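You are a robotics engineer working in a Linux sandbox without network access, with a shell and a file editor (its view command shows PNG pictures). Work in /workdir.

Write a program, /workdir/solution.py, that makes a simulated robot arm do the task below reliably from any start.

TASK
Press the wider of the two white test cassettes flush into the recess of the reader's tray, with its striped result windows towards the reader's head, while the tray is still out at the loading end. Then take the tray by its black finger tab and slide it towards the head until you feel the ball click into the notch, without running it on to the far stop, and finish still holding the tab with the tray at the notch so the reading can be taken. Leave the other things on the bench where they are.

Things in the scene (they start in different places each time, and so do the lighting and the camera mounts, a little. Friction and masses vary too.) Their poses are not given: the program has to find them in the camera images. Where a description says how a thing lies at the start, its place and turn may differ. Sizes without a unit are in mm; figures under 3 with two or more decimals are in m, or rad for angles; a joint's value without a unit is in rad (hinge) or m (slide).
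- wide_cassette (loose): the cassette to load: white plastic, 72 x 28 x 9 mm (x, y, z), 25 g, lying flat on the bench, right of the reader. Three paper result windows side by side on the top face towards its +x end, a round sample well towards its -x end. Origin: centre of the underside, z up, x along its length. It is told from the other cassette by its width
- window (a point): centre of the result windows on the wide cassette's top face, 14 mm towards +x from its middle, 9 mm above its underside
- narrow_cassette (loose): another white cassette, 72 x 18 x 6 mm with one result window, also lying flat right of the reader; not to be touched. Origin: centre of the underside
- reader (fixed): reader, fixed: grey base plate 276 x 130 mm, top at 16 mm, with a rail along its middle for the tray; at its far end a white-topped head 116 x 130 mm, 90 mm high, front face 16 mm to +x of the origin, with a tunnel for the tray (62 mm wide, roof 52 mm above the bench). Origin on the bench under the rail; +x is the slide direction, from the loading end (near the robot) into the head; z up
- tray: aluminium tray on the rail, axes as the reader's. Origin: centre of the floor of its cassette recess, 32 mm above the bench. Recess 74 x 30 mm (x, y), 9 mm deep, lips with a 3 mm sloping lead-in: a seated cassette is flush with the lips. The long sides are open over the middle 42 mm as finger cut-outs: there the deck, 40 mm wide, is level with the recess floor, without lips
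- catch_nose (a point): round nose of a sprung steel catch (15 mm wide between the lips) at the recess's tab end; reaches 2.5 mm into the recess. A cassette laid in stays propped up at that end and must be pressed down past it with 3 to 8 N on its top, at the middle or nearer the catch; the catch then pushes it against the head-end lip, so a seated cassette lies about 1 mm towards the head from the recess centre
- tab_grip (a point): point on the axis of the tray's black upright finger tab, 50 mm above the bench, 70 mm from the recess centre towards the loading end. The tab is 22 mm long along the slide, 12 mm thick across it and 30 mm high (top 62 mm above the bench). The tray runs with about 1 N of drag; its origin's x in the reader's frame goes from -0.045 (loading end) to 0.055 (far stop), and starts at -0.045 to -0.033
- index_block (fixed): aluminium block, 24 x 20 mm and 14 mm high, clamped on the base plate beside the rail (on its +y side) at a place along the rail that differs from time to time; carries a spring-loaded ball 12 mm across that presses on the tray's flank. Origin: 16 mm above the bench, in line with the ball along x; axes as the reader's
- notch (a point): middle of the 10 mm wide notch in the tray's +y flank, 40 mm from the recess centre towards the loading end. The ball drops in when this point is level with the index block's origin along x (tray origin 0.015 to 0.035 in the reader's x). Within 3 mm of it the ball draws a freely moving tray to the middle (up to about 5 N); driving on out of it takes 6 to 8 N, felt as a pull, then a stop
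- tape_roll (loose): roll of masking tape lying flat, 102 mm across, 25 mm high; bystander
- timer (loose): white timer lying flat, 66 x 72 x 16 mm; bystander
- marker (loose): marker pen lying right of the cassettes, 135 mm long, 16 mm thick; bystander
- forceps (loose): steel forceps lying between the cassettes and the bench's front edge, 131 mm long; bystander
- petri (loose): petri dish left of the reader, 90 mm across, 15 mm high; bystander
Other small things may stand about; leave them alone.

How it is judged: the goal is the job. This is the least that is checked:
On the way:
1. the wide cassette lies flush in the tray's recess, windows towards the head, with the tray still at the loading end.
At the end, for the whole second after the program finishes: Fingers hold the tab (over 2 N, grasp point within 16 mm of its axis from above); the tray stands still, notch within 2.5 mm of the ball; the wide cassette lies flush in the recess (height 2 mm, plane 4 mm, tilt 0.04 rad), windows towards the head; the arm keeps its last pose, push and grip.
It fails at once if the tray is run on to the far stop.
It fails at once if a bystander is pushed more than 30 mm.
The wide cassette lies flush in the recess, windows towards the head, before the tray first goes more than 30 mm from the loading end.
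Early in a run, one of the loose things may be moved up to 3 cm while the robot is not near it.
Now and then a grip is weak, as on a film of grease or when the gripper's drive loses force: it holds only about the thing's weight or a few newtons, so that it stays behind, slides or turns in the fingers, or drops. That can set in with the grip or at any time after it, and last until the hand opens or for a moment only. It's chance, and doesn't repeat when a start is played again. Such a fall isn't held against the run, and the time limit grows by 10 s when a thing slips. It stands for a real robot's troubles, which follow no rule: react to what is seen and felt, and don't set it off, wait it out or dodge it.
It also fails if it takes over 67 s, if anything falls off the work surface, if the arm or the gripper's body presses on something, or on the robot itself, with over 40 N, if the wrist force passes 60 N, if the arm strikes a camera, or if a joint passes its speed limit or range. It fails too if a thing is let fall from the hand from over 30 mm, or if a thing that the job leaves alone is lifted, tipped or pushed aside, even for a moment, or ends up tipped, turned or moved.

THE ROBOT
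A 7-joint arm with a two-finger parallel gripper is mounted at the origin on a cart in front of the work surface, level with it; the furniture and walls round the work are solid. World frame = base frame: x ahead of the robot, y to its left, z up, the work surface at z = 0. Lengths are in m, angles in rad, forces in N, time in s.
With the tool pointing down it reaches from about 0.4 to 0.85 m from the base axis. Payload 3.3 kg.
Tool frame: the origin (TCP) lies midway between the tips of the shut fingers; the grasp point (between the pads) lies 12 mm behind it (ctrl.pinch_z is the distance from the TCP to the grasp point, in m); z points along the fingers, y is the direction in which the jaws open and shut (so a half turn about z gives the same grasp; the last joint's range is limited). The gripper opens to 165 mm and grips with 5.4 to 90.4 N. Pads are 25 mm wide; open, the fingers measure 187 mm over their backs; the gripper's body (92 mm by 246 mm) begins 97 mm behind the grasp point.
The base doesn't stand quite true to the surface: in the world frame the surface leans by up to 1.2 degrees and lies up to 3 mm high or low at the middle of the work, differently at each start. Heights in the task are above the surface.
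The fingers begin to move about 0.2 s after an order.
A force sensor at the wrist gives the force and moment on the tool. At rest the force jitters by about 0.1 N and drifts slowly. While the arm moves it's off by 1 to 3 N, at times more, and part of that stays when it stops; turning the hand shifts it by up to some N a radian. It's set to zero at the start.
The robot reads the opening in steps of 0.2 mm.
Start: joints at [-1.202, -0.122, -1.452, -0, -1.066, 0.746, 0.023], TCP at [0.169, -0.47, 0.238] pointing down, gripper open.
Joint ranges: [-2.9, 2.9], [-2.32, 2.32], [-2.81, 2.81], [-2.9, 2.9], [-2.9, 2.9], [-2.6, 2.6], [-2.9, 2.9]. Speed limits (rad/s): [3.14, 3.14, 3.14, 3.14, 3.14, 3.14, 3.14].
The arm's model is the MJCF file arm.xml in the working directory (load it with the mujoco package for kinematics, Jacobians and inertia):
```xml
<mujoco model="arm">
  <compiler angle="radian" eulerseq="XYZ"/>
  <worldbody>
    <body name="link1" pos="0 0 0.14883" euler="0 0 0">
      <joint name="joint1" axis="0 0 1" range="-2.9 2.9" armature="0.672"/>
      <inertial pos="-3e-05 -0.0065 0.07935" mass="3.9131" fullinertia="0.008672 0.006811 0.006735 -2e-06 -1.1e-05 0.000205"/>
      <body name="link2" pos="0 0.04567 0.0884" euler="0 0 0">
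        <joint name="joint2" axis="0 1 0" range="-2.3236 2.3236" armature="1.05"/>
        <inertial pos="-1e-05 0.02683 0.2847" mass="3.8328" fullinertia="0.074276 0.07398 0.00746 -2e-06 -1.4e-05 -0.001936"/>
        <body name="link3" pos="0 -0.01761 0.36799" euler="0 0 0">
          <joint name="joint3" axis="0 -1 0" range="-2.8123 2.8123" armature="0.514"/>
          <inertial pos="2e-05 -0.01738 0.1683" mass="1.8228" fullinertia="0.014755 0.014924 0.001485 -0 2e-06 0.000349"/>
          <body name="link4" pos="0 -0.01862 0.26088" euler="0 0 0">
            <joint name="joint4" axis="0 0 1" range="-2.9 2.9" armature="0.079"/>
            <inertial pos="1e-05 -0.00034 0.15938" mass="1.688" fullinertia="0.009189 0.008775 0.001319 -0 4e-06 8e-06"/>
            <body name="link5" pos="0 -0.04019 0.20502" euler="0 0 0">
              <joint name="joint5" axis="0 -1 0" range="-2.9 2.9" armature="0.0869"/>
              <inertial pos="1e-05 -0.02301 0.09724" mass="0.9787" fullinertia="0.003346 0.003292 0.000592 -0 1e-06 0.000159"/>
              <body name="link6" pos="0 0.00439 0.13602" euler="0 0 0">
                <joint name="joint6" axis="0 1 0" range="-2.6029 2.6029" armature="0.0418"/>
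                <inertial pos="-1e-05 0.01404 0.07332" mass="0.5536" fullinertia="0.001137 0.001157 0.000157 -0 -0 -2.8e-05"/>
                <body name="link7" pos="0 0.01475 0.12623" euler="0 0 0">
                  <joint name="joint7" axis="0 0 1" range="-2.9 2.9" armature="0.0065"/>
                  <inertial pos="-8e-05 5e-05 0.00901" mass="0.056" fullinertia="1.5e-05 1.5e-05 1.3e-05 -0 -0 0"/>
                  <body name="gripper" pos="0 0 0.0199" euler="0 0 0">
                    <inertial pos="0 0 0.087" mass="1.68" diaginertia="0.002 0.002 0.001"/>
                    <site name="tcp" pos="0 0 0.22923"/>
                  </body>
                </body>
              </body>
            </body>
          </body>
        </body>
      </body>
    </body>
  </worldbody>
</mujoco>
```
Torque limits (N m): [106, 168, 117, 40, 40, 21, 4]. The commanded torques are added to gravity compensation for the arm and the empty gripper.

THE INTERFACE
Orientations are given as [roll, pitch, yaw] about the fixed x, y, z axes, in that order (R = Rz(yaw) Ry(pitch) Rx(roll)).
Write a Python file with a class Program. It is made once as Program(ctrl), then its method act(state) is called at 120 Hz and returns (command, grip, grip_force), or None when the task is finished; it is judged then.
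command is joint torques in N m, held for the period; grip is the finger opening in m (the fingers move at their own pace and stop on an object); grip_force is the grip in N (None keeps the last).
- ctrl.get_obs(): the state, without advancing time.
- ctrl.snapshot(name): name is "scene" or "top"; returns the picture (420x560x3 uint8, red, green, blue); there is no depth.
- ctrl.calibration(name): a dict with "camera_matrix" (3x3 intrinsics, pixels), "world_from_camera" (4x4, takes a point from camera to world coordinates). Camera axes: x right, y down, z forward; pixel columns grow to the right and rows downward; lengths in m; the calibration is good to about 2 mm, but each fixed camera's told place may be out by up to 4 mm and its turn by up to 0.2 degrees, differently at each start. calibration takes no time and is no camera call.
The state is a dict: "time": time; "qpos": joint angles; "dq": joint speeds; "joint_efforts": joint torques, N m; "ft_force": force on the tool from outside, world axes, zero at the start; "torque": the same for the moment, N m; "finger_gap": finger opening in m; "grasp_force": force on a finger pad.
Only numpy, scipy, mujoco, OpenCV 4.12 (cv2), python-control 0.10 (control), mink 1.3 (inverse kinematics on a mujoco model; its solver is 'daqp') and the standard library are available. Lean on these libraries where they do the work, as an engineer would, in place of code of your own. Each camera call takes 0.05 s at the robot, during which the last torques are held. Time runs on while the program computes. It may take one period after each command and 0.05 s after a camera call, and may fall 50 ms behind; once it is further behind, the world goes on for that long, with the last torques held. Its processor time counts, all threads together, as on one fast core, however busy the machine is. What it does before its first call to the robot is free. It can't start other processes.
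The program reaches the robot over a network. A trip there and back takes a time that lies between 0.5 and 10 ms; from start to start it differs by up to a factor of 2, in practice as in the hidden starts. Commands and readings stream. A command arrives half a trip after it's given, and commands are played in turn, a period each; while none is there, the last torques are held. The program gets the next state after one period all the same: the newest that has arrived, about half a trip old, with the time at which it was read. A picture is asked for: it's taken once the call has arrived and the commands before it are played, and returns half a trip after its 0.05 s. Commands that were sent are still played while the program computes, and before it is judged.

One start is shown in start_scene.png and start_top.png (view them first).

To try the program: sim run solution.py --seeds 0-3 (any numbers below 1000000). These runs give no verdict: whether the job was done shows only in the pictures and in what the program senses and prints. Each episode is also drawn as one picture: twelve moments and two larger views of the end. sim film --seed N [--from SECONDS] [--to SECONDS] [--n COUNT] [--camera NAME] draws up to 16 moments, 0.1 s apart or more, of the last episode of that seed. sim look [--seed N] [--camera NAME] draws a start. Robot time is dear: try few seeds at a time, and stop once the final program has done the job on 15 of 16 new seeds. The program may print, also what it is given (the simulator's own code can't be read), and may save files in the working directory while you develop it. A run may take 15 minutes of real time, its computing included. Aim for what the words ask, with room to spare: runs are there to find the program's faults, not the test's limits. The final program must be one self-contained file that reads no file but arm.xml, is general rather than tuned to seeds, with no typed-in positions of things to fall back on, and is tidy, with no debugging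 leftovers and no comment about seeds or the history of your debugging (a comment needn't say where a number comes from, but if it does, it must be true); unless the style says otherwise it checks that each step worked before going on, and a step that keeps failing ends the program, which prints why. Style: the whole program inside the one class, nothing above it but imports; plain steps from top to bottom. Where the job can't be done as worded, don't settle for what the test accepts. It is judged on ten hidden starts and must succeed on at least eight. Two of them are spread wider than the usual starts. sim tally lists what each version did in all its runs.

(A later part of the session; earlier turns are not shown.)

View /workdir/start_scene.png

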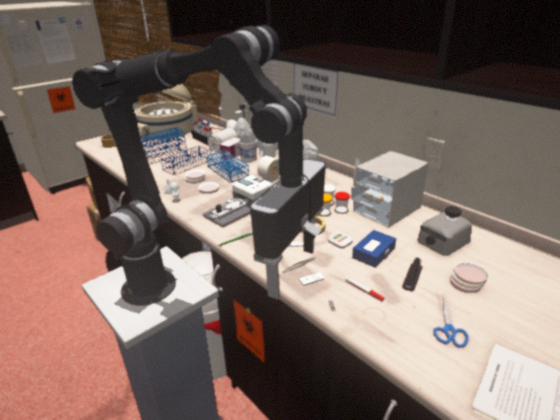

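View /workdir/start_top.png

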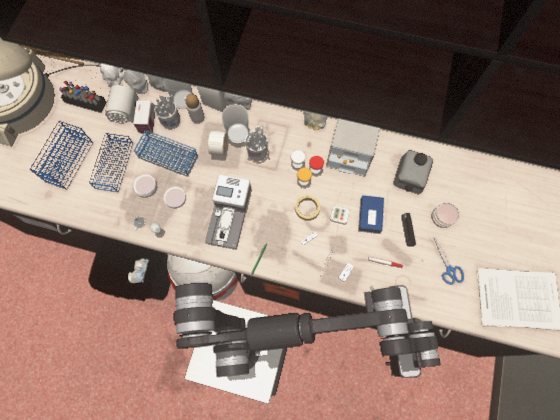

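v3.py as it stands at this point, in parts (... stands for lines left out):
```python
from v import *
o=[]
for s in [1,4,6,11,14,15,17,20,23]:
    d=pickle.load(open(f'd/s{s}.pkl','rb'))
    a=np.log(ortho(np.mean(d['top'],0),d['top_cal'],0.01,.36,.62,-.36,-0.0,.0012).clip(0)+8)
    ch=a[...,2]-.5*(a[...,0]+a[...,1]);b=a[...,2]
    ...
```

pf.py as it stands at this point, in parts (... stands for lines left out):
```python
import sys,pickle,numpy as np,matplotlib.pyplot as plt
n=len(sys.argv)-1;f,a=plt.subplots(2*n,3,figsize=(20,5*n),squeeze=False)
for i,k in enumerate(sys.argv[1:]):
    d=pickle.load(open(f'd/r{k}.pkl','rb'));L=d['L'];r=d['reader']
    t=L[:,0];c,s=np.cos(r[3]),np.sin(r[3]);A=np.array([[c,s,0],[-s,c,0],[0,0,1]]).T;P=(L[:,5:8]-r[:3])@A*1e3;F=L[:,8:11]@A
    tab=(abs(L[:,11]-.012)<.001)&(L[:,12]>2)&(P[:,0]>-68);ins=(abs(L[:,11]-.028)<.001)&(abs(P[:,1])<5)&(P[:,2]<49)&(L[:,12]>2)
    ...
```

```bash
cd /workdir; python3 - <<'E'
from ed import *
rep('load_cassette','''
    def load_cassette(self):
        """Picks, lays in and presses until the cassette is felt flush and seen the right way round."""
        picture = self.before = yield from self.look()
        self.tray_error = self.find_tray(picture) - self.LOADING_END
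        first_place, pressed = None, False
        for attempt in range(self.TRIES):
            tray_x = self.find_tray(picture) - self.tray_error
            self.require(tray_x < self.LOADING_END + 0.022, "the tray has left the loading end")
            cassette = self.find_cassette(picture)
            if cassette is None and attempt > 0:
                cassette = self.find_fallen_cassette(picture)
            if cassette is None:
                cassette = self.find_cassette((yield from self.look(self.start_bearing)))
            self.require(cassette is not None, "the wide cassette is not to be seen lying face up")
            print(self.state["time"], "cassette", cassette, self.in_reader(cassette[:3] - self.camera_error), "tray", tray_x) #D
            if first_place is None:
                first_place = cassette

            if self.in_recess(cassette, tray_x) and not pressed:
                laid_in = True
            elif attempt > 0 and self.hemmed_in(cassette):
                laid_in = False
                yield from self.carry_back(cassette, first_place)
            else:
                laid_in = (yield from self.pick(cassette)) and (yield from self.lay_in(tray_x))
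            flush = laid_in and (yield from self.press(tray_x))
            pressed = laid_in
            picture = yield from self.look()
            if flush and self.faces_head(picture):
                return picture
            print("The cassette is not seated yet.")
        raise RuntimeError("could not seat the cassette")
''')
rep('in_recess','''
    def in_recess(self, cassette, tray_x):
        x, y, _ = self.in_reader(cassette[:3] - self.camera_error)
        return abs(x - tray_x) < 0.006 and abs(y) < 0.005 and abs(self.wrap(cassette[3] - self.reader[3])) < 0.15

    def hemmed_in(self, cassette):
        """Whether the plate or the tray stands where a finger would come down beside the cassette."""
        fingers = self.transform(cassette, [[x, y, 0] for x in (-0.013, 0.013) for y in (-0.032, 0.032)])
        return max(map(self.ground, fingers)) > self.ground(cassette)

    def ground(self, point):
        """Height above the bench of what lies under a seen point: tray, plate or the bench itself."""
        x, y, _ = self.in_reader(point[:3] - self.camera_error)
        if abs(x) > 0.142 or abs(y) > 0.065:
            return 0.0
        return self.FLOOR_Z if abs(y) < 0.024 else self.PLATE_Z

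    def carry_back(self, cassette, place):
        """Takes the cassette by its ends and returns it to the free place it came from."""
        def crosswise(pose):
            return self.bearing(pose) + (pose[3] - self.bearing(pose)) % np.pi - np.pi / 2

        if (yield from self.grasp(cassette, crosswise(cassette), self.LENGTH)):
            yield from self.rise(self.CARRY_Z)
            yield from self.move([*self.at_reader(self.LOADING_END, -0.125, self.CARRY_Z)[:3], self.goal[3]])
            yield from self.move([*(place[:2] - self.camera_error[:2]), self.goal[2], crosswise(place)])
            yield from self.put_down()
''')
rep('pick','''
    def pick(self, cassette):
        """Takes the seen cassette by its sides, with the hand's yaw towards the windows."""
        bearing = self.bearing(cassette)
        twist = self.wrap(cassette[3] - bearing)
        if abs(twist) > self.MAX_TWIST:
            # Beyond the last joint's range: take it the other way round and turn it a little first.
            half_turn = np.copysign(np.pi, twist)
            if not (yield from self.grasp(cassette, bearing + twist - half_turn, self.WIDTH)):
                return False
            twist = np.copysign(self.MAX_TWIST, twist)
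            yield from self.move(self.goal + [0, 0, 0.004, 0])
            yield from self.move([*self.goal[:3], bearing + twist - half_turn])
            yield from self.put_down()
            yield from self.rise(self.TRAVEL_Z)
        return (yield from self.grasp(cassette, bearing + twist, self.WIDTH))
''')
rep('grasp','''
    def grasp(self, cassette, yaw, span):
        """Feels for the surface on both sides of the seen cassette, then closes just above it."""
        ground = self.ground(cassette)
        # On the tray the fingers open less, so that they come down on its narrow deck.
        opening = self.opening = span + (0.009 if ground == self.FLOOR_Z else 0.013)
        x, y, _ = cassette[:3] - self.camera_error
        yield from self.move([x, y, self.TRAVEL_Z, yaw], swing=True)
        yield from self.move([x, y, self.reader[2] + 0.056 if ground else 0.020, yaw])
        point = yield from self.touch([0, 0, -1], 0.060, force=4.0)
        if point is None:
            return False
        x, y, _ = self.to_world(self.to_pixel(cassette[:3]), point[2] + self.THICKNESS / 2) - self.camera_error
        yield from self.move([x, y, point[2] + self.TIP_CLEARANCE, yaw])
        yield from self.grip(0.0)
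        print("gap", self.state["finger_gap"], self.state["grasp_force"], self.tcp - self.goal[:3], point) #D
        if self.holds(span):
            return True
        yield from self.grip(opening)
        return False
''')
sub('''            yield from self.touch([0, 0, -1], 0.075, force=4.0)
            yield from self.grip(self.WIDTH + 0.010)''','''            yield from self.touch([0, 0, -1], 0.075, force=4.0, speed=0.03)
            yield from self.grip(self.state["finger_gap"] + 0.010)''')
rep('press','''
    def press(self, tray_x):
        """Presses the catch end and the head end in turn with shut fingertips, until both lie flush."""
        self.opening = 0.0
        if self.goal[2] > self.TRAVEL_Z:
            yield from self.move(self.at_reader(tray_x, 0, self.TRAVEL_Z), swing=True)
        flush = []
        for x, force in ((-0.017, 12.0), (0.017, 12.0), (-0.017, 20.0), (0.017, 20.0)):
            yield from self.move(self.at_reader(tray_x + x, 0, 0.053))
            point = yield from self.touch([0, 0, -1], 0.034, force, speed=0.025)
            if point is None:
                return False
            proud = self.in_reader(point)[2] - self.FLOOR_Z - self.THICKNESS
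            print("pressed", x, round(proud * 1e3, 2)) #D
            flush.append(abs(proud) < 0.0011)
            if flush[-2:] == [True, True]:
                return True
            if proud < -0.004:  # the recess is empty
                return False
            yield from self.rise(0.053)
        return False
''')
sub('    FLOOR_Z = 0.032','    PLATE_Z, FLOOR_Z = 0.016, 0.032')
sub('    CARRY_Z = 0.056','    CARRY_Z, TRAVEL_Z = 0.056, 0.110  # of the fingertips, with and without the cassette')
sub('''        if self.goal[2] < 0.10:
            yield from self.rise(0.11)''','''        if self.goal[2] < self.TRAVEL_Z:
            yield from self.rise(self.TRAVEL_Z)''')
rep('find_cassette','''
    def find_cassette(self, picture):
        """The wide cassette on the bench, or None: it is bluer than the wood, in light and shadow alike."""
        logs = np.log(picture + 8)
        blueness = logs[..., 2] - 0.7 * logs[..., 0] - 0.3 * logs[..., 1]
        flanks = np.array([[x, y, 0] for x in np.linspace(-0.03, 0.03, 9) for y in (-0.008, 0.008)])
        yaws = np.arange(0, np.pi, np.pi / 18)
        for guess in self.rectangles(blueness, (self.LENGTH, self.WIDTH), self.THICKNESS / 2, yaws)[:25]:
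            on, beside = self.sample(logs[..., 2], self.transform(guess, [flanks, flanks * [1, 3, 1]]))
            white = -0.04 < np.median(on - beside) < 0.5
            if not white or not 0.3 < np.hypot(*guess[:2]) < 0.85 or self.ground(guess):
                continue
            pose, length, width, misfit = self.fit_rectangle(blueness, guess)
            if abs(length - self.LENGTH) < 0.007 and abs(width - self.WIDTH) < 0.0045 and misfit < 0.35:
                turned = pose + [0, 0, 0, np.pi]
                wells = [self.well_score(logs[..., 1], p) for p in (pose, turned)]
                if max(wells) > 0.06 and abs(wells[0] - wells[1]) > 0.03:
                    return pose if wells[0] > wells[1] else turned
        return None

    def find_fallen_cassette(self, picture):
        """The cassette on or against something else, or None: a changed patch round a new dark spot."""
        now, before = np.log(picture + 8), np.log(self.before + 8)
        changed = np.tanh(np.abs(now - before).max(axis=2) / 0.05)
        spots = [cv2.morphologyEx(logs[..., 1], cv2.MORPH_BLACKHAT, np.ones((5, 5))) for logs in (now, before)]
        new = spots[0] - spots[1]
        outline = self.edges(
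            ((-34, 14, 4.5), (34, 14, 4.5), (0, -1)),
            ((-34, -14, 4.5), (34, -14, 4.5), (0, 1)),
            ((36, -12, 4.5), (36, 12, 4.5), (-1, 0)),
            ((-36, -12, 4.5), (-36, 12, 4.5), (1, 0)))
        face = np.vstack([outline[0] * [0.9, 0.8, 1], outline[0] * [0.7, 0.3, 1]])

        def score(pose):
            return (self.sample(changed, self.transform(pose, face)).mean()
                    + self.edge_score(picture[..., 2], outline, pose, contrast=25))

        guesses = []
        for pixel in np.argwhere((new > 0.06) & (new == cv2.dilate(new, np.ones((3, 3)))))[:, ::-1]:
            ground = self.reader[2] + self.ground(self.to_world(pixel, self.FLOOR_Z))
            well = self.to_world(pixel, ground + self.THICKNESS)
            poses = [np.r_[self.transform([*well, yaw], [-self.WELL_X, 0, -self.THICKNESS / 2]), yaw]
                     for yaw in np.arange(0, 2 * np.pi, 0.1)]
            if self.well_score(now[..., 1], poses[0]) > 0.06:
                guesses.append(self.refine(score, max(poses, key=score)))
        print("fallen", [(round(score(g), 2), g) for g in guesses]) #D
        return max((pose for pose in guesses if score(pose) > 0.7), key=score, default=None)

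    @staticmethod
    def refine(score, pose):
        """The pose nearby, at the same height, with the highest score."""
        steps = np.array([[0.003, 0, 0, 0], [0, 0.003, 0, 0], [0, 0, 0, 0.02]])
        fit = optimize.minimize(lambda p: -score(pose + p @ steps), np.zeros(3), method="Nelder-Mead",
                                options={"initial_simplex": np.eye(4, 3), "xatol": 0.02})
        return pose + fit.x @ steps
''')
s=open('solution.py').read();a=s.index('        def cost(p):');b=s.index('\n    def find_tray')
sub(s[a:b],'''        def score(pose):
            return self.edge_score(grey, edges, pose)

        screens = self.rectangles(-np.log(grey + 8), (0.040, 0.064), 0.090, np.arange(-0.9, 0.91, 0.1))
        turned = [screen + [0, 0, 0, turn] for screen in screens for turn in np.arange(-0.24, 0.25, 0.02)]
        guesses = [np.r_[self.transform(pose, [-0.059, -0.022, -0.090]), pose[3]] for pose in turned]
        self.require(guesses, "the reader is not to be seen")
        reader = self.refine(score, max(guesses, key=score))
        self.require(score(reader) > 0.25, "the reader is not to be seen")
        return reader
''')
sub('def edge_score(self, grey, edges, pose):','def edge_score(self, grey, edges, pose, contrast=80):');sub('dark) / 80)','dark) / contrast)')
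sub('def well_score(self, picture, pose):','def well_score(self, log_image, pose):')
sub('''        grey = np.log(picture.mean(axis=2) + 8)
        shifts''','        shifts')
sub('spot = self.sample(grey,','spot = self.sample(log_image,');sub('ring = self.sample(grey,','ring = self.sample(log_image,')
rep('faces_head','''
    def faces_head(self, picture):
        """Whether the cassette in the recess shows its sample well at the tab end."""
        centre = [self.find_tray(picture) + 0.001, 0, self.FLOOR_Z + self.THICKNESS / 2]
        pose = np.r_[self.transform(self.seen_reader, centre), self.seen_reader[3]]
        green = np.log(picture[..., 1] + 8)
        print("wells", self.well_score(green, pose), self.well_score(green, pose + [0, 0, 0, np.pi])) #D
        return self.well_score(green, pose) > self.well_score(green, pose + [0, 0, 0, np.pi])
''')
E
cat > t2.py <<'E'
from tv import *
for s in range(24):
    d=pickle.load(open(f'd/s{s}.pkl','rb'));p=Program(C(d['top_cal']));im=np.mean(d['top'],0,dtype='f')
    p.reader=p.seen_reader=p.find_reader(im);p.camera_error=np.zeros(3);c=p.find_cassette(im);print(s,p.reader,c,'twist %.2f'%p.wrap(c[3]-p.bearing(c)))
E
cat > t3.py <<'E'
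from tv import *
import sys
for k in sys.argv[1:]:
    d=pickle.load(open(f'd/r{k}.pkl','rb'));p=Program(C(d['cal']));p.__dict__.update(d);p.before=d['P'][1]
    for im in d['P'][2:]:
        t=time.process_time();c=p.find_fallen_cassette(im);print(k,p.find_cassette(im),c is not None and (p.in_reader(c[:3]-p.camera_error),p.wrap(c[3]-p.reader[3])),p.find_tray(im),time.process_time()-t)
E
python3 t2.py; python3 t3.py 0 1 2 3
```

```text
0 [ 0.5761  0.1628  0.     -0.1921] [ 0.4205 -0.1789  0.0045  5.1422] twist -0.74
1 [0.4999 0.2522 0.     0.3151] [ 0.4422 -0.0682  0.0045  3.9975] twist -2.13
2 [ 0.5914  0.1593  0.     -0.1332] [ 0.4219 -0.38    0.0045  3.0945] twist -2.46
3 [0.5213 0.1455 0.     0.253 ] [ 0.5435 -0.157   0.0045  1.785 ] twist 2.07
4 [0.5532 0.1473 0.     0.0494] [ 0.5054 -0.2522  0.0045  1.2664] twist 1.73
5 [0.5695 0.105  0.     0.2337] [ 0.4848 -0.1417  0.0045  1.0645] twist 1.35
6 [0.5173 0.167  0.     0.0018] [ 0.5313 -0.069   0.0045  3.1519] twist -3.00
7 [0.5846 0.1385 0.     0.2618] [ 0.4281 -0.0566  0.0045  0.515 ] twist 0.65
8 [ 0.5248  0.2556  0.     -0.0343] [ 0.4188 -0.2285  0.0045  2.7372] twist -3.05
9 [0.5229 0.1632 0.     0.2222] [ 0.6083 -0.1973  0.0045  4.7455] twist -1.22
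10 [ 0.6019  0.1351  0.     -0.1288] [ 0.5091 -0.2665  0.0045  3.7311] twist -2.07
11 [0.5727 0.2002 0.     0.3342] [ 0.537  -0.2425  0.0045  4.0041] twist -1.85
12 [ 0.4977  0.2831  0.     -0.0943] [ 0.5278 -0.1847  0.0045  1.1817] twist 1.52
13 [0.5772 0.1594 0.     0.0578] [ 0.6263 -0.0528  0.0045  0.0466] twist 0.13
14 [0.564  0.0634 0.     0.2598] [ 0.4323 -0.2534  0.0045  0.8798] twist 1.41
15 [ 0.4699  0.2269  0.     -0.1844] [ 0.4046 -0.2713  0.0045  5.3634] twist -0.33
16 [ 0.578   0.1732  0.     -0.0071] [ 0.4953 -0.2028  0.0045  1.603 ] twist 1.99
17 [ 0.5255  0.088  -0.     -0.2005] [ 0.5535 -0.1047  0.0045  1.6677] twist 1.85
18 [ 0.4661  0.2446  0.     -0.1823] [ 0.4366 -0.244   0.0045  3.092 ] twist -2.68
19 [0.5544 0.2356 0.     0.1061] [ 0.4065 -0.119   0.0045  1.5057] twist 1.79
20 [ 0.5241  0.1846 -0.     -0.135 ] [ 0.4565 -0.2138  0.0045  0.1851] twist 0.62
21 [0.5811 0.1895 0.     0.1834] [ 0.5259 -0.0886  0.0045  1.2662] twist 1.43
22 [0.5986 0.0805 0.     0.1597] [ 0.5155 -0.244   0.0045  3.1559] twist -2.69
23 [ 0.5775  0.094   0.     -0.1296] [ 0.4698 -0.0727  0.0045  1.069 ] twist 1.22
fallen [(np.float32(1.04), array([1.1987, 1.5214, 0.0094, 4.8121])), (np.float32(1.01), array([1.191 , 1.5134, 0.0094, 2.4604])), (np.float32(1.18), array([1.3876, 0.8591, 0.0094, 4.9493])), (np.float32(1.01), array([1.4665, 0.568 , 0.0094, 4.7379])), (np.float32(1.04), array([1.4887, 0.4871, 0.0094, 4.7369])), (np.float32(0.93), array([ 1.6951, -0.2485,  0.0094,  2.166 ])), (np.float32(0.94), array([ 1.7714, -0.5108,  0.0094,  4.7041])), (np.float32(0.93), array([ 1.7771, -0.5322,  0.0094,  2.1431])), (np.float32(1.14), array([1.2445, 1.3756, 0.0094, 1.8473])), (np.float32(1.13), array([1.2608, 1.3162, 0.0094, 5.0028])), (np.float32(1.15), array([1.2536, 1.3397, 0.0094, 1.8771])), (np.float32(1.15), array([1.3462, 1.0113, 0.0094, 1.8869])), (np.float32(1.14), array([1.4299, 0.7176, 0.0094, 1.8755])), (np.float32(1.15), array([1.4314, 0.7073, 0.0094, 1.909 ])),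 (np.float32(1.16), array([1.4837, 0.5229, 0.0094, 4.9264])), (np.float32(1.18), array([1.6231, 0.0375, 0.0094, 4.9722])), (np.float32(1.14), array([ 1.6427, -0.038 ,  0.0094,  4.9269])), (np.float32(1.09), array([ 1.6712, -0.1464,  0.0094,  4.9886])), (np.float32(1.14), array([ 1.7116, -0.2745,  0.0094,  4.973 ])), (np.float32(1.13), array([ 1.808 , -0.6151,  0.0094,  4.9713])), (np.float32(1.13), array([ 1.8017, -0.5955,  0.0094,  1.8842])), (np.float32(1.15), array([ 1.8314, -0.6997,  0.0094,  5.0245])), (np.float32(1.16), array([ 1.8313, -0.702 ,  0.0094,  1.9053])), (np.float32(1.18), array([ 1.8579, -0.7922,  0.0094,  1.8755])), (np.float32(1.11), array([ 1.8899, -0.9102,  0.0094,  1.9083])), (np.float32(1.14), array([1.3447, 1.0213, 0.0094, 4.9928])), (np.float32(1.15), array([1.3464, 1.0107, 0.0094, 1.8298])), (np.float32(1.16), array([1.3728, 0.9152, 0.0094, 5.0505])), (np.float32(1.16), array([1.4004, 0.8182, 0.0094, 5.0401])), (np.float32(1.15), array([1.4315, 0.7073, 0.0094, 5.051 ])), (np.float32(1.12), array([1.4395, 0.6709, 0.0094, 1.8469])), (np.float32(1.07), array([1.4535, 0.5469, 0.0094, 3.3054])), (np.float32(1.21), array([1.4992, 0.4686, 0.0094, 5.0528])), (np.float32(1.22), array([1.5068, 0.446 , 0.0094, 5.017 ])), (np.float32(1.21), array([1.5161, 0.409 , 0.0094, 4.9276])), (np.float32(1.07), array([1.5767, 0.2029, 0.0094, 4.9917])), (np.float32(1.08), array([1.5925, 0.1344, 0.0094, 4.9624])), (np.float32(1.1), array([1.5976, 0.1216, 0.0094, 1.781 ])), (np.float32(1.13), array([ 1.6911, -0.203 ,  0.0094,  5.01  ])), (np.float32(1.14), array([ 1.7094, -0.2725,  0.0094,  1.791 ])), (np.float32(1.14), array([ 1.7727, -0.4882,  0.0094,  4.9903])), (np.float32(1.13), array([ 1.7994, -0.5948,  0.0094,  4.9561])), (np.float32(1.16), array([ 1.8734, -0.8521,  0.0094,  4.9265])), (np.float32(1.08), array([1.1907, 1.5384, 0.0094, 5.3182])), (np.float32(1.03), array([1.1971, 1.5251, 0.0094, 1.61  ])), (np.float32(1.04), array([1.1998, 1.5067, 0.0094, 1.6204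])), (np.float32(0.96), array([1.3447, 1.0064, 0.0094, 1.617 ])), (np.float32(1.03), array([1.3586, 0.9446, 0.0094, 5.2319])), (np.float32(0.97), array([1.4009, 0.8098, 0.0094, 1.6369])), (np.float32(0.98), array([1.4102, 0.7694, 0.0094, 1.6242])), (np.float32(0.93), array([1.4397, 0.6576, 0.0094, 1.5963])), (np.float32(1.0), array([1.4683, 0.5631, 0.0094, 5.2925])), (np.float32(1.03), array([1.467 , 0.5025, 0.0094, 2.9492])), (np.float32(1.0), array([1.5141, 0.4077, 0.0094, 1.6189])), (np.float32(0.9), array([1.5856, 0.1496, 0.0094, 5.2619])), (np.float32(0.91), array([1.5973, 0.1124, 0.0094, 1.6032])), (np.float32(0.98), array([ 1.6362, -0.0292,  0.0094,  1.6254])), (np.float32(0.93), array([ 1.6997, -0.2565,  0.0094,  5.2763])), (np.float32(1.02), array([ 1.7564, -0.4531,  0.0094,  1.6268])), (np.float32(0.95), array([ 1.7791, -0.5345,  0.0094,  1.579 ])), (np.float32(0.96), array([ 1.8   , -0.6076,  0.0094,  5.2981])), (np.float32(0.95), array([ 1.812 , -0.6489,  0.0094,  5.2868])), (np.float32(0.98), array([ 1.8228, -0.7501,  0.0094,  4.0134])), (np.float32(1.02), array([ 1.8632, -0.8324,  0.0094,  5.2286])), (np.float32(1.04), array([ 1.8728, -0.8702,  0.0094,  5.2341])), (np.float32(1.02), array([ 1.8754, -0.8767,  0.0094,  1.6202])), (np.float32(1.14), array([ 1.8825, -0.8837,  0.0094,  1.781 ])), (np.float32(1.04), array([1.1621, 1.5368, 0.0094, 3.2201])), (np.float32(1.02), array([1.1769, 1.5345, 0.0094, 2.3916])), (np.float32(0.88), array([1.2537, 1.3068, 0.0094, 1.395 ])), (np.float32(0.96), array([1.328 , 1.0415, 0.0094, 5.4487])), (np.float32(0.92), array([1.3062, 1.0502, 0.0094, 2.3737])), (np.float32(1.01), array([1.4665, 0.5447, 0.0094, 5.4136])), (np.float32(1.02), array([1.4676, 0.5406, 0.0094, 1.413 ])), (np.float32(1.04), array([1.4749, 0.5209, 0.0094, 1.4743])), (np.float32(1.03), array([1.4942, 0.4652, 0.0094, 1.4855])), (np.float32(1.05), array([1.4945, 0.4055, 0.0094, 3.1419])), (np.float32(0.94), array([ 1.645 , -0.0832,  0.0094,  1.3637])),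 (np.float32(0.92), array([ 1.7058, -0.2795,  0.0094,  1.4923])), (np.float32(0.91), array([ 1.7172, -0.3781,  0.0094,  2.367 ])), (np.float32(0.96), array([ 1.8113, -0.661 ,  0.0094,  5.377 ])), (np.float32(0.98), array([ 1.821 , -0.6986,  0.0094,  1.5058])), (np.float32(1.02), array([ 1.8427, -0.843 ,  0.0094,  2.7283])), (np.float32(1.03), array([ 1.8649, -0.851 ,  0.0094,  1.5149])), (np.float32(1.06), array([1.1716, 1.5262, 0.0094, 2.0234])), (np.float32(0.89), array([1.2202, 1.316 , 0.0094, 4.0092])), (np.float32(0.91), array([1.2878, 1.0953, 0.0094, 4.4391])), (np.float32(0.94), array([1.3098, 1.099 , 0.0094, 1.2919])), (np.float32(0.96), array([1.404 , 0.7594, 0.0094, 5.4642])), (np.float32(1.0), array([1.4437, 0.5282, 0.0094, 3.2532])), (np.float32(1.0), array([1.5022, 0.4106, 0.0094, 5.5153])), (np.float32(0.91), array([ 1.7007, -0.2911,  0.0094,  5.5289])), (np.float32(0.94), array([ 1.696 , -0.2714,  0.0094,  1.2915])), (np.float32(0.91), array([ 1.744 , -0.4379,  0.0094,  5.607 ])), (np.float32(0.91), array([ 1.776 , -0.6363,  0.0094,  3.7862])), (np.float32(0.9), array([1.2413, 1.2269, 0.0094, 3.468 ])), (np.float32(0.95), array([1.3142, 1.0578, 0.0094, 5.7142])), (np.float32(0.98), array([1.3015, 1.0164, 0.0094, 3.5415])), (np.float32(0.93), array([1.3479, 0.9473, 0.0094, 5.6853])), (np.float32(0.91), array([1.3815, 0.8251, 0.0094, 1.0992])), (np.float32(1.0), array([1.4647, 0.5097, 0.0094, 1.5607])), (np.float32(0.99), array([1.4699, 0.4064, 0.0094, 3.1239])), (np.float32(1.0), array([1.4816, 0.4081, 0.0094, 2.1824])), (np.float32(0.91), array([1.5247, 0.3229, 0.0094, 5.6918])), (np.float32(0.91), array([ 1.6443, -0.2069,  0.0094,  3.4041])), (np.float32(0.95), array([ 1.7393, -0.4498,  0.0094,  5.8815])), (np.float32(0.94), array([ 1.7977, -0.7013,  0.0094,  4.7292])), (np.float32(0.97), array([ 1.8172, -0.7121,  0.0094,  5.8059])), (np.float32(1.01), array([ 1.8279, -0.8254,  0.0094,  4.2714])), (np.float32(1.03), array([ 1.8509, -0.8247,  0.0094,  1.1222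])), (np.float32(1.06), array([1.1743, 1.542 , 0.0094, 0.9182])), (np.float32(1.01), array([1.1659, 1.5273, 0.0094, 1.7059])), (np.float32(0.97), array([1.1662, 1.4982, 0.0094, 2.456 ])), (np.float32(0.92), array([1.4026, 0.7278, 0.0094, 6.239 ])), (np.float32(0.95), array([1.4132, 0.6987, 0.0094, 6.2188])), (np.float32(0.99), array([1.4152, 0.6883, 0.0094, 6.3002])), (np.float32(1.02), array([1.4562, 0.5478, 0.0094, 6.0365])), (np.float32(1.04), array([1.4671, 0.5027, 0.0094, 6.1866])), (np.float32(1.01), array([1.4492, 0.4635, 0.0094, 3.559 ])), (np.float32(1.05), array([1.4909, 0.4327, 0.0094, 0.7283])), (np.float32(1.0), array([1.507 , 0.3758, 0.0094, 0.7279])), (np.float32(0.91), array([1.5221, 0.308 , 0.0094, 6.1052])), (np.float32(0.95), array([ 1.6272, -0.0398,  0.0094,  5.8705])), (np.float32(0.95), array([ 1.6314, -0.0629,  0.0094,  0.728 ])), (np.float32(0.93), array([ 1.6551, -0.1473,  0.0094,  0.6241])), (np.float32(0.95), array([ 1.7126, -0.3493,  0.0094,  6.1074])), (np.float32(0.95), array([ 1.7438, -0.4592,  0.0094,  0.6313])), (np.float32(0.93), array([ 1.7444, -0.4676,  0.0094,  0.8987])), (np.float32(0.9), array([ 1.7683, -0.5462,  0.0094,  6.1905])), (np.float32(0.96), array([ 1.7943, -0.6381,  0.0094,  6.2037])), (np.float32(0.99), array([ 1.8413, -0.8042,  0.0094,  0.8702])), (np.float32(1.02), array([ 1.8609, -0.8868,  0.0094,  6.2526])), (np.float32(0.99), array([ 1.8682, -0.9012,  0.0094,  0.8171])), (np.float32(1.04), array([1.1838, 1.5033, 0.0094, 0.0871])), (np.float32(1.02), array([1.2976, 1.1063, 0.0094, 0.3088])), (np.float32(1.01), array([1.3287, 0.9932, 0.0094, 0.1944])), (np.float32(0.97), array([1.3417, 0.9497, 0.0094, 0.3139])), (np.float32(1.0), array([1.3606, 0.8794, 0.0094, 0.0872])), (np.float32(1.01), array([1.3721, 0.8368, 0.0094, 0.1154])), (np.float32(0.85), array([1.4201, 0.6107, 0.0094, 4.8647])), (np.float32(1.02), array([1.4621, 0.5244, 0.0094, 0.2019])), (np.float32(1.03), array([1.4317, 0.52  , 0.0094, 2.7436])), (np.float32(1.07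), array([1.4794, 0.4581, 0.0094, 0.1195])), (np.float32(1.0), array([ 1.6239, -0.0455,  0.0094,  0.2325])), (np.float32(0.98), array([ 1.7207, -0.3931,  0.0094,  0.1219])), (np.float32(0.99), array([ 1.7777, -0.5901,  0.0094,  0.177 ])), (np.float32(1.0), array([ 1.7928, -0.6435,  0.0094,  0.3786])), (np.float32(1.03), array([ 1.8125, -0.7181,  0.0094,  0.2138])), (np.float32(1.02), array([ 1.8222, -0.7479,  0.0094,  0.2585])), (np.float32(1.04), array([ 1.827 , -0.764 ,  0.0094,  0.3756])), (np.float32(1.02), array([ 1.8503, -0.8502,  0.0094,  0.12  ])), (np.float32(1.07), array([ 1.8598, -0.8884,  0.0094,  0.2152])), (np.float32(1.04), array([1.1406, 1.5313, 0.0094, 3.3747])), (np.float32(1.05), array([1.1579, 1.5296, 0.0094, 1.2476])), (np.float32(1.03), array([1.1518, 1.5194, 0.0094, 1.9734])), (np.float32(0.92), array([1.3834, 0.6606, 0.0094, 3.9769])), (np.float32(1.01), array([1.4329, 0.4992, 0.0094, 2.4809])), (np.float32(0.97), array([1.4639, 0.3719, 0.0094, 3.0782])), (np.float32(0.97), array([1.4883, 0.3677, 0.0094, 1.6194])), (np.float32(0.95), array([ 1.7392, -0.4603,  0.0094,  5.8586])), (np.float32(0.98), array([ 1.793 , -0.7779,  0.0094,  4.2154])), (np.float32(1.02), array([ 1.8205, -0.8536,  0.0094,  4.5285])), (np.float32(1.01), array([ 1.8269, -0.8542,  0.0094,  1.6888])), (np.float32(1.18), array([1.1236, 1.5273, 0.0094, 3.6629])), (np.float32(0.99), array([1.146 , 1.5028, 0.0094, 1.9559])), (np.float32(0.87), array([1.1886, 1.3762, 0.0094, 1.9396])), (np.float32(0.93), array([1.2972, 1.0578, 0.0094, 5.9902])), (np.float32(0.91), array([1.3483, 0.8681, 0.0094, 5.8226])), (np.float32(0.91), array([1.3779, 0.6398, 0.0094, 3.4112])), (np.float32(0.95), array([1.4338, 0.5559, 0.0094, 5.8093])), (np.float32(1.01), array([1.4135, 0.5292, 0.0094, 3.9582])), (np.float32(1.02), array([1.4498, 0.482 , 0.0094, 1.2027])), (np.float32(0.98), array([1.4513, 0.4181, 0.0094, 2.7982])), (np.float32(0.92), array([1.4882, 0.2783, 0.0094, 4.3406])), (np.float32(0.91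), array([ 1.6757, -0.2768,  0.0094,  0.5059])), (np.float32(0.92), array([ 1.7219, -0.4775,  0.0094,  5.3808])), (np.float32(0.91), array([ 1.7002, -0.4712,  0.0094,  2.7624])), (np.float32(0.91), array([ 1.7153, -0.4805,  0.0094,  1.9804])), (np.float32(0.9), array([ 1.7645, -0.5847,  0.0094,  5.9735])), (np.float32(0.9), array([ 1.775 , -0.6767,  0.0094,  5.2139])), (np.float32(0.94), array([ 1.7979, -0.727 ,  0.0094,  5.6863])), (np.float32(0.99), array([ 1.824 , -0.8177,  0.0094,  5.6994])), (np.float32(0.99), array([ 1.8087, -0.8329,  0.0094,  4.4831])), (np.float32(1.0), array([ 1.8174, -0.8637,  0.0094,  4.4296])), (np.float32(0.97), array([ 1.8485, -0.8936,  0.0094,  0.8758])), (np.float32(0.96), array([ 1.8259, -0.8945,  0.0094,  2.0844])), (np.float32(1.06), array([1.125 , 1.525 , 0.0094, 3.4638])), (np.float32(0.95), array([1.1754, 1.467 , 0.0094, 0.045 ])), (np.float32(0.88), array([1.2217, 1.2774, 0.0094, 5.6328])), (np.float32(0.91), array([1.2147, 1.204 , 0.0094, 3.9312])), (np.float32(0.93), array([1.2669, 1.0287, 0.0094, 2.3902])), (np.float32(0.89), array([1.3491, 0.8534, 0.0094, 5.8862])), (np.float32(0.93), array([1.39  , 0.6834, 0.0094, 0.8072])), (np.float32(0.9), array([1.3855, 0.6241, 0.0094, 2.4191])), (np.float32(1.01), array([1.4078, 0.4998, 0.0094, 3.5235])), (np.float32(1.0), array([1.4212, 0.4813, 0.0094, 3.869 ])), (np.float32(0.89), array([1.481 , 0.2822, 0.0094, 2.469 ])), (np.float32(0.87), array([1.4932, 0.228 , 0.0094, 3.7993])), (np.float32(0.87), array([1.4874, 0.2213, 0.0094, 3.0999])), (np.float32(0.89), array([ 1.6161, -0.1041,  0.0094,  6.1036])), (np.float32(0.9), array([ 1.6276, -0.1171,  0.0094,  0.8261])), (np.float32(0.88), array([ 1.6303, -0.1608,  0.0094,  0.0091])), (np.float32(0.9), array([ 1.6834, -0.3897,  0.0094,  4.7498])), (np.float32(0.88), array([ 1.739 , -0.6244,  0.0094,  4.2396])), (np.float32(0.99), array([ 1.7873, -0.7888,  0.0094,  4.2524])), (np.float32(1.02), array([ 1.8258, -0.8289,  0.0094,  6.3082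])), (np.float32(1.19), array([1.1236, 1.5278, 0.0094, 3.6808])), (np.float32(0.84), array([1.2381, 1.2468, 0.0094, 0.2713])), (np.float32(0.93), array([1.2864, 1.053 , 0.0094, 0.6059...
< truncated lines 24-33 >
...3027,  0.0027,  5.5563])), (np.float32(0.87), array([ 0.2311, -0.2765,  0.0027,  0.3982])), (np.float32(1.0), array([ 0.2382, -0.3245,  0.0027,  4.93  ])), (np.float32(1.0), array([ 0.2405, -0.3573,  0.0027,  1.4888])), (np.float32(0.95), array([ 0.2514, -0.4318,  0.0027,  4.7052])), (np.float32(0.97), array([ 0.243 , -0.4656,  0.0027,  4.4213])), (np.float32(0.7), array([ 0.2522, -0.4604,  0.0027,  2.6233])), (np.float32(0.83), array([ 0.2311, -0.3085,  0.0027,  0.5412])), (np.float32(0.81), array([ 0.2341, -0.314 ,  0.0027,  0.7595])), (np.float32(1.0), array([ 0.2451, -0.3337,  0.0027,  1.3346])), (np.float32(1.01), array([ 0.2387, -0.3679,  0.0027,  4.8163])), (np.float32(1.0), array([ 0.2427, -0.4018,  0.0027,  4.9016])), (np.float32(1.0), array([ 0.2411, -0.3811,  0.0027,  1.6589])), (np.float32(0.72), array([ 0.2558, -0.4799,  0.0027,  3.0421])), (np.float32(0.8), array([ 0.2309, -0.3553,  0.0027,  5.3372])), (np.float32(1.01), array([ 0.2398, -0.3673,  0.0027,  1.4913])), (np.float32(0.7), array([ 0.2545, -0.4849,  0.0027,  2.5717])), (np.float32(0.59), array([0.0629, 0.1646, 0.0027, 1.6927])), (np.float32(0.85), array([ 0.2332, -0.3523,  0.0027,  5.9653])), (np.float32(1.01), array([ 0.2387, -0.3679,  0.0027,  4.8162])), (np.float32(0.99), array([ 0.2412, -0.4008,  0.0027,  1.583 ])), (np.float32(0.37), array([0.0871, 0.0227, 0.0027, 2.8057])), (np.float32(0.77), array([ 0.2553, -0.5176,  0.0027,  2.9344])), (np.float32(0.42), array([0.0149, 0.2371, 0.0027, 2.8724])), (np.float32(0.59), array([0.0629, 0.1646, 0.0027, 1.6929])), (np.float32(0.84), array([ 0.2281, -0.364 ,  0.0027,  0.6101])), (np.float32(0.81), array([ 0.2309, -0.3699,  0.0027,  0.8729])), (np.float32(1.0), array([ 0.2425, -0.5252,  0.0027,  4.3661])), (np.float32(0.76), array([ 0.2548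, -0.5332,  0.0027,  3.0548])), (np.float32(0.82), array([ 0.2335, -0.4052,  0.0027,  5.3525])), (np.float32(0.98), array([ 0.2436, -0.4597,  0.0027,  5.0266])), (np.float32(1.0), array([ 0.2448, -0.4783,  0.0027,  4.7798])), (np.float32(0.82), array([ 0.231 , -0.408 ,  0.0027,  5.82  ])), (np.float32(0.96), array([ 0.2386, -0.4881,  0.0027,  4.5152])), (np.float32(1.0), array([ 0.2457, -0.4984,  0.0027,  4.7485])), (np.float32(0.62), array([0.0589, 0.1368, 0.0027, 5.7777])), (np.float32(1.01), array([ 0.2458, -0.5614,  0.0027,  4.7452])), (np.float32(0.36), array([ 0.1094, -0.0109,  0.0027,  0.1543])), (np.float32(0.83), array([ 0.2329, -0.4253,  0.0027,  5.8081])), (np.float32(0.8), array([ 0.2342, -0.4377,  0.0027,  5.4366])), (np.float32(0.99), array([ 0.2438, -0.5872,  0.0027,  4.6117])), (np.float32(0.73), array([ 0.2539, -0.5882,  0.0027,  3.5627])), (np.float32(0.57), array([0.0483, 0.1863, 0.0027, 0.3683])), (np.float32(0.96), array([ 0.2346, -0.4979,  0.0027,  4.7304])), (np.float32(0.86), array([ 0.231 , -0.4309,  0.0027,  0.4892])), (np.float32(0.81), array([ 0.2359, -0.4743,  0.0027,  5.3777])), (np.float32(0.71), array([ 0.2523, -0.5954,  0.0027,  2.5824])), (np.float32(1.02), array([ 0.2448, -0.5545,  0.0027,  4.7744])), (np.float32(1.01), array([ 0.245 , -0.5764,  0.0027,  4.7125])), (np.float32(0.73), array([ 0.2552, -0.6237,  0.0027,  3.346 ])), (np.float32(0.55), array([0.029 , 0.1901, 0.0027, 6.0078])), (np.float32(0.83), array([ 0.2332, -0.4737,  0.0027,  5.8407])), (np.float32(0.98), array([ 0.2439, -0.5276,  0.0027,  5.0619])), (np.float32(1.01), array([ 0.2458, -0.5614,  0.0027,  1.604 ])), (np.float32(1.13), array([ 0.243 , -0.6051,  0.0027,  1.9532])), (np.float32(0.81), array([ 0.2337, -0.4743,  0.0027,  0.9334])), (np.float32(1.12), array([ 0.2497, -0.6034,  0.0027,  4.8658])), (np.float32(0.83), array([ 0.2277, -0.5045,  0.0027,  5.5868])), (np.float32(1.09), array([ 0.2521, -0.6217,  0.0027,  4.7301])), (np.float32(0.79), array([ 0.2502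, -0.637 ,  0.0027,  2.6842])), (np.float32(0.48), array([0.0311, 0.1027, 0.0027, 5.0848])), (np.float32(0.85), array([ 0.2318, -0.5319,  0.0027,  5.7476])), (np.float32(1.01), array([ 0.2402, -0.5416,  0.0027,  1.3349])), (np.float32(1.13), array([ 0.243 , -0.6051,  0.0027,  5.0949])), (np.float32(1.09), array([ 0.2522, -0.6216,  0.0027,  4.7262])), (np.float32(0.78), array([ 0.2533, -0.665 ,  0.0027,  2.6892])), (np.float32(0.39), array([0.0193, 0.0577, 0.0027, 3.3325])), (np.float32(0.49), array([0.0465, 0.0383, 0.0027, 5.8608])), (np.float32(0.85), array([ 0.2318, -0.5341,  0.0027,  5.8507])), (np.float32(1.09), array([ 0.2522, -0.6217,  0.0027,  1.5848])), (np.float32(1.03), array([ 0.2483, -0.685 ,  0.0027,  4.4541])), (np.float32(0.99), array([ 0.2433, -0.5531,  0.0027,  1.275 ])), (np.float32(1.13), array([ 0.243 , -0.6051,  0.0027,  5.0949])), (np.float32(0.96), array([ 0.2431, -0.6041,  0.0027,  1.4783])), (np.float32(0.92), array([ 0.2524, -0.6403,  0.0027,  1.7307])), (np.float32(1.1), array([ 0.2433, -0.6882,  0.0027,  1.9824])), (np.float32(1.0), array([ 0.2413, -0.5789,  0.0027,  1.3636])), (np.float32(0.8), array([ 0.2344, -0.59  ,  0.0027,  5.4522])), (np.float32(1.08), array([ 0.2438, -0.6823,  0.0027,  4.2918])), (np.float32(0.78), array([ 0.2559, -0.7252,  0.0027,  2.6223])), (np.float32(0.31), array([ 0.099 , -0.1883,  0.0027,  4.8367])), (np.float32(0.96), array([ 0.2429, -0.6039,  0.0027,  1.4549])), (np.float32(0.92), array([ 0.2413, -0.5992,  0.0027,  1.2044])), (np.float32(1.02), array([ 0.237 , -0.6164,  0.0027,  1.6082])), (np.float32(1.0), array([ 0.2365, -0.6694,  0.0027,  4.7077])), (np.float32(0.47), array([0.0405, 0.0338, 0.0027, 6.0195])), (np.float32(0.86), array([ 0.2302, -0.5881,  0.0027,  0.5161])), (np.float32(0.98), array([ 0.2524, -0.6653,  0.0027,  1.496 ])), (np.float32(1.04), array([ 0.2527, -0.7085,  0.0027,  4.7462])), (np.float32(0.89), array([ 0.2498, -0.718 ,  0.0027,  2.3339])), (np.float32(0.89), array([ 0.2343, -0.6179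,  0.0027,  5.9176])), (np.float32(0.98), array([ 0.2416, -0.5908,  0.0027,  1.213 ])), (np.float32(1.0), array([ 0.2365, -0.6699,  0.0027,  4.6868])), (np.float32(0.48), array([-0.0057,  0.0364,  0.0027,  3.4579])), (np.float32(0.85), array([ 0.23  , -0.65  ,  0.0027,  5.7126])), (np.float32(1.04), array([ 0.2527, -0.7085,  0.0027,  4.7467])), (np.float32(1.04), array([ 0.2526, -0.7082,  0.0027,  1.604 ])), (np.float32(0.93), array([ 0.2324, -0.6303,  0.0027,  5.8889])), (np.float32(0.85), array([ 0.2364, -0.6383,  0.0027,  6.0275])), (np.float32(0.84), array([ 0.2413, -0.6501,  0.0027,  1.1601])), (np.float32(1.08), array([ 0.2438, -0.6823,  0.0027,  1.1503])), (np.float32(0.9), array([ 0.2366, -0.7229,  0.0027,  4.5704])), (np.float32(1.01), array([ 0.2407, -0.7954,  0.0027,  4.5183])), (np.float32(0.72), array([ 0.2523, -0.7921,  0.0027,  3.6684])), (np.float32(0.89), array([ 0.2322, -0.6336,  0.0027,  0.4155])), (np.float32(1.09), array([ 0.2463, -0.7697,  0.0027,  4.3892])), (np.float32(0.82), array([-0.0199,  0.0892,  0.0027,  4.144 ])), (np.float32(0.31), array([ 0.0693, -0.191 ,  0.0027,  4.5972])), (np.float32(1.0), array([ 0.2382, -0.6995,  0.0027,  1.5361])), (np.float32(0.97), array([ 0.2527, -0.749 ,  0.0027,  1.5236])), (np.float32(1.01), array([ 0.2407, -0.7954,  0.0027,  4.5184])), (np.float32(0.86), array([ 0.2324, -0.6597,  0.0027,  6.0926])), (np.float32(0.82), array([ 0.2357, -0.6698,  0.0027,  0.2756])), (np.float32(0.72), array([ 0.2511, -0.8252,  0.0027,  3.9356])), (np.float32(0.32), array([ 0.0666, -0.1847,  0.0027,  5.0859])), (np.float32(0.84), array([ 0.2325, -0.6724,  0.0027,  5.6788])), (np.float32(0.89), array([ 0.2375, -0.7438,  0.0027,  4.8145])), (np.float32(0.97), array([ 0.2432, -0.8024,  0.0027,  1.9582])), (np.float32(0.85), array([ 0.23  , -0.6987,  0.0027,  5.5253])), (np.float32(0.89), array([ 0.2338, -0.7018,  0.0027,  6.0111])), (np.float32(1.01), array([ 0.2438, -0.7854,  0.0027,  4.8604])), (np.float32(0.66), array([-0.0213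,  0.1212,  0.0027,  1.0128])), (np.float32(0.55), array([ 0.0074, -0.0451,  0.0027,  2.2165])), (np.float32(0.8), array([ 0.2348, -0.7242,  0.0027,  5.3581])), (np.float32(0.88), array([ 0.2336, -0.7409,  0.0027,  5.8545])), (np.float32(1.09), array([ 0.2463, -0.7696,  0.0027,  1.2484])), (np.float32(0.97), array([ 0.2432, -0.8025,  0.0027,  1.9583])), (np.float32(0.48), array([-0.0172, -0.0093,  0.0027,  4.1404])), (np.float32(0.51), array([ 0.0159, -0.0613,  0.0027,  1.7938])), (np.float32(0.9), array([ 0.2406, -0.7735,  0.0027,  5.2497])), (np.float32(1.01), array([ 0.2437, -0.785 ,  0.0027,  4.8623])), (np.float32(0.97), array([ 0.248 , -0.8134,  0.0027,  1.6894])), (np.float32(0.55), array([-0.0294,  0.124 ,  0.0027,  0.7205])), (np.float32(1.04), array([-0.0424,  0.059 ,  0.0027,  4.0258])), (np.float32(0.32), array([ 0.053 , -0.1855,  0.0027,  5.0998])), (np.float32(0.88), array([ 0.2335, -0.7395,  0.0027,  5.7979])), (np.float32(0.78), array([ 0.2282, -0.753 ,  0.0027,  5.2165])), (np.float32(0.99), array([ 0.2403, -0.779 ,  0.0027,  5.0113])), (np.float32(1.0), array([ 0.2429, -0.8424,  0.0027,  1.8959])), (np.float32(0.75), array([ 0.25  , -0.9001,  0.0027,  3.3171])), (np.float32(0.94), array([ 0.2424, -0.7937,  0.0027,  5.1664])), (np.float32(0.98), array([ 0.2446, -0.8394,  0.0027,  4.624 ])), (np.float32(0.65), array([-0.0252,  0.1345,  0.0027,  0.4701])), (np.float32(1.01), array([ 0.2385, -0.8033,  0.0027,  4.6492])), (np.float32(1.0), array([ 0.2428, -0.8425,  0.0027,  1.902 ])), (np.float32(0.98), array([ 0.2426, -0.8836,  0.0027,  1.8984])), (np.float32(0.75), array([ 0.25  , -0.9001,  0.0027,  3.3185])), (np.float32(0.77), array([ 0.2432, -0.9122,  0.0027,  2.9409])), (np.float32(1.09), array([ 0.2462, -0.7699,  0.0027,  1.2287])), (np.float32(0.73), array([-0.0522,  0.0702,  0.0027,  4.7955])), (np.float32(0.95), array([ 0.2296, -0.7601,  0.0027,  0.8185])), (np.float32(0.81), array([ 0.2301, -0.8082,  0.0027,  5.1491])), (np.float32(0.96), array([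 0.2435, -0.8132,  0.0027,  1.2447])), (np.float32(1.01), array([ 0.2385, -0.8033,  0.0027,  1.5074])), (np.float32(0.99), array([ 0.2396, -0.8369,  0.0027,  1.747 ])), (np.float32(0.95), array([ 0.2509, -0.894 ,  0.0027,  4.6923])), (np.float32(0.95), array([ 0.2509, -0.894 ,  0.0027,  4.6925])), (np.float32(0.98), array([ 0.243 , -0.8837,  0.0027,  1.936 ])), (np.float32(0.81), array([ 0.2258, -0.7984,  0.0027,  5.1787])), (np.float32(1.0), array([ 0.2364, -0.8217,  0.0027,  1.4476])), (np.float32(0.96), array([ 0.2432, -0.8447,  0.0027,  1.4177])), (np.float32(1.0), array([ 0.2421, -0.8507,  0.0027,  1.7458])), (np.float32(0.58), array([ 0.0038, -0.0375,  0.0027,  0.7918])), (np.float32(0.96), array([ 0.2457, -0.8968,  0.0027,  1.8695])), (np.float32(0.99), array([ 0.2465, -0.8818,  0.0027,  1.7096])), (np.float32(0.71), array([-0.0523,  0.0332,  0.0027,  2.935 ])), (np.float32(0.81), array([ 0.235 , -0.816 ,  0.0027,  0.8866])), (np.float32(1.0), array([ 0.2422, -0.8507,  0.0027,  4.8865])), (np.float32(0.97), array([ 0.2494, -0.9055,  0.0027,  1.6825])), (np.float32(0.57), array([ 0.2611, -0.9551,  0.0027,  1.9169])), (np.float32(0.97), array([ 0.2497, -0.881 ,  0.0027,  1.5321])), (np.float32(0.98), array([ 0.2434, -0.8578,  0.0027,  4.8641])), (np.float32(0.97), array([ 0.2502, -0.8811,  0.0027,  1.5459])), (np.float32(0.97), array([ 0.2494, -0.9056,  0.0027,  1.6805])), (np.float32(0.83), array([ 0.2517, -0.9282,  0.0027,  1.6141])), (np.float32(0.82), array([ 0.2326, -0.8484,  0.0027,  5.8325])), (np.float32(0.5), array([ 0.2747, -0.9787,  0.0027,  0.1769])), (np.float32(0.45), array([ 0.2612, -1.0112,  0.0027,  3.0033])), (np.float32(0.67), array([-0.0394, -0.0398,  0.0027,  2.1787])), (np.float32(0.78), array([ 0.2472, -0.9616,  0.0027,  1.8695])), (np.float32(0.67), array([ 0.2509, -0.9824,  0.0027,  1.7835])), (np.float32(0.45), array([ 0.2625, -1.0225,  0.0027,  2.8258])), (np.float32(0.73), array([-0.0548,  0.0223,  0.0027,  1.6471])), (np.float32(0.82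), array([ 0.2356, -0.9187,  0.0027,  1.8196])), (np.float32(0.67), array([ 0.2511, -0.9826,  0.0027,  1.7967])), (np.float32(0.57), array([ 0.2541, -0.9961,  0.0027,  1.8688])), (np.float32(0.38), array([ 0.2674, -1.0417,  0.0027,  2.4685])), (np.float32(0.67), array([-0.0509, -0.0342,  0.0027,  2.486 ])), (np.float32(0.82), array([-0.0782,  0.0585,  0.0027,  2.4978])), (np.float32(0.34), array([-0.0105, -0.1872,  0.0027,  4.4407])), (np.float32(0.81), array([-0.0815, -0.0086,  0.0027,  2.8201])), (np.float32(0.61), array([-0.1003,  0.1111,  0.0027,  1.6491])), (np.float32(0.56), array([-0.0882,  0.0664,  0.0027,  1.8706])), (np.float32(0.38), array([-0.0215, -0.1829,  0.0027,  4.2272])), (np.float32(0.72), array([-0.0918,  0.0892,  0.0027,  4.8752])), (np.float32(0.81), array([-0.0815, -0.0086,  0.0027,  2.82  ])), (np.float32(0.37), array([-0.0245, -0.1891,  0.0027,  4.3958])), (np.float32(0.59), array([-0.0951,  0.0637,  0.0027,  1.9963])), (np.float32(0.33), array([-0.0165, -0.1759,  0.0027,  5.378 ])), (np.float32(0.79), array([-0.0802, -0.0105,  0.0027,  2.3773])), (np.float32(0.55), array([-0.125 ,  0.1228,  0.0027,  2.1763])), (np.float32(0.66), array([-0.0707, -0.0342,  0.0027,  5.252 ])), (np.float32(0.35), array([-0.0328, -0.1905,  0.0027,  4.6423])), (np.float32(0.58), array([-0.1188,  0.0234,  0.0027,  3.0934])), (np.float32(0.81), array([-0.0884, -0.0202,  0.0027,  2.2646])), (np.float32(0.37), array([-0.037 , -0.1889,  0.0027,  4.9096])), (np.float32(0.67), array([ 0.2305, -0.9214,  0.0027, -0.0648])), (np.float32(0.57), array([-0.1187,  0.0256,  0.0027,  3.0411])), (np.float32(0.51), array([-0.0721, -0.0798,  0.0027,  1.925 ])), (np.float32(0.91), array([-0.1103, -0.0199,  0.0027,  4.108 ])), (np.float32(0.64), array([-0.112 , -0.0459,  0.0027,  3.4279])), (np.float32(0.65), array([-0.1643,  0.1189,  0.0027,  3.8278])), (np.float32(0.57), array([-0.11  , -0.0533,  0.0027,  3.2007])), (np.float32(0.32), array([-0.0632, -0.1908,  0.0027,  4.5591])), (np.float32(0.7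), array([-0.1063,  0.0045,  0.0027,  5.6968])), (np.float32(0.6), array([-0.1754,  0.1347,  0.0027,  4.7995])), (np.float32(0.56), array([-0.1457, -0.0161,  0.0027,  3.084 ])), (np.float32(0.47), array([-0.1152, -0.0428,  0.0027,  1.4873])), (np.float32(0.48), array([-0.1885,  0.1462,  0.0027,  4.6676])), (np.float32(0.73), array([-0.1581,  0.1238,  0.0027,  0.6054])), (np.float32(0.6), array([-0.1212, -0.0214,  0.0027,  0.647 ])), (np.float32(0.54), array([-0.1489, -0.027 ,  0.0027,  2.3184])), (np.float32(0.63), array([-0.1556, -0.0206,  0.0027,  1.5858])), (np.float32(0.88), array([-0.1601, -0.009 ,  0.0027,  1.0864])), (np.float32(0.63), array([-0.1671, -0.0072,  0.0027,  0.6957])), (np.float32(0.61), array([-0.1693, -0.0162,  0.0027,  0.3935])), (np.float32(0.49), array([-0.2178,  0.0147,  0.0027,  1.67  ])), (np.float32(0.54), array([-0.2281,  0.0243,  0.0027,  2.1518])), (np.float32(0.64), array([-0.236 ,  0.0602,  0.0027,  1.0524])), (np.float32(0.58), array([-0.2488,  0.0409,  0.0027,  6.2225])), (np.float32(0.43), array([-0.2895,  0.0713,  0.0027,  2.1405]))]
3 None (array([-0.0473,  0.0049,  0.0365]), np.float64(0.15133908999393642)) -0.0445 49.56854471
```

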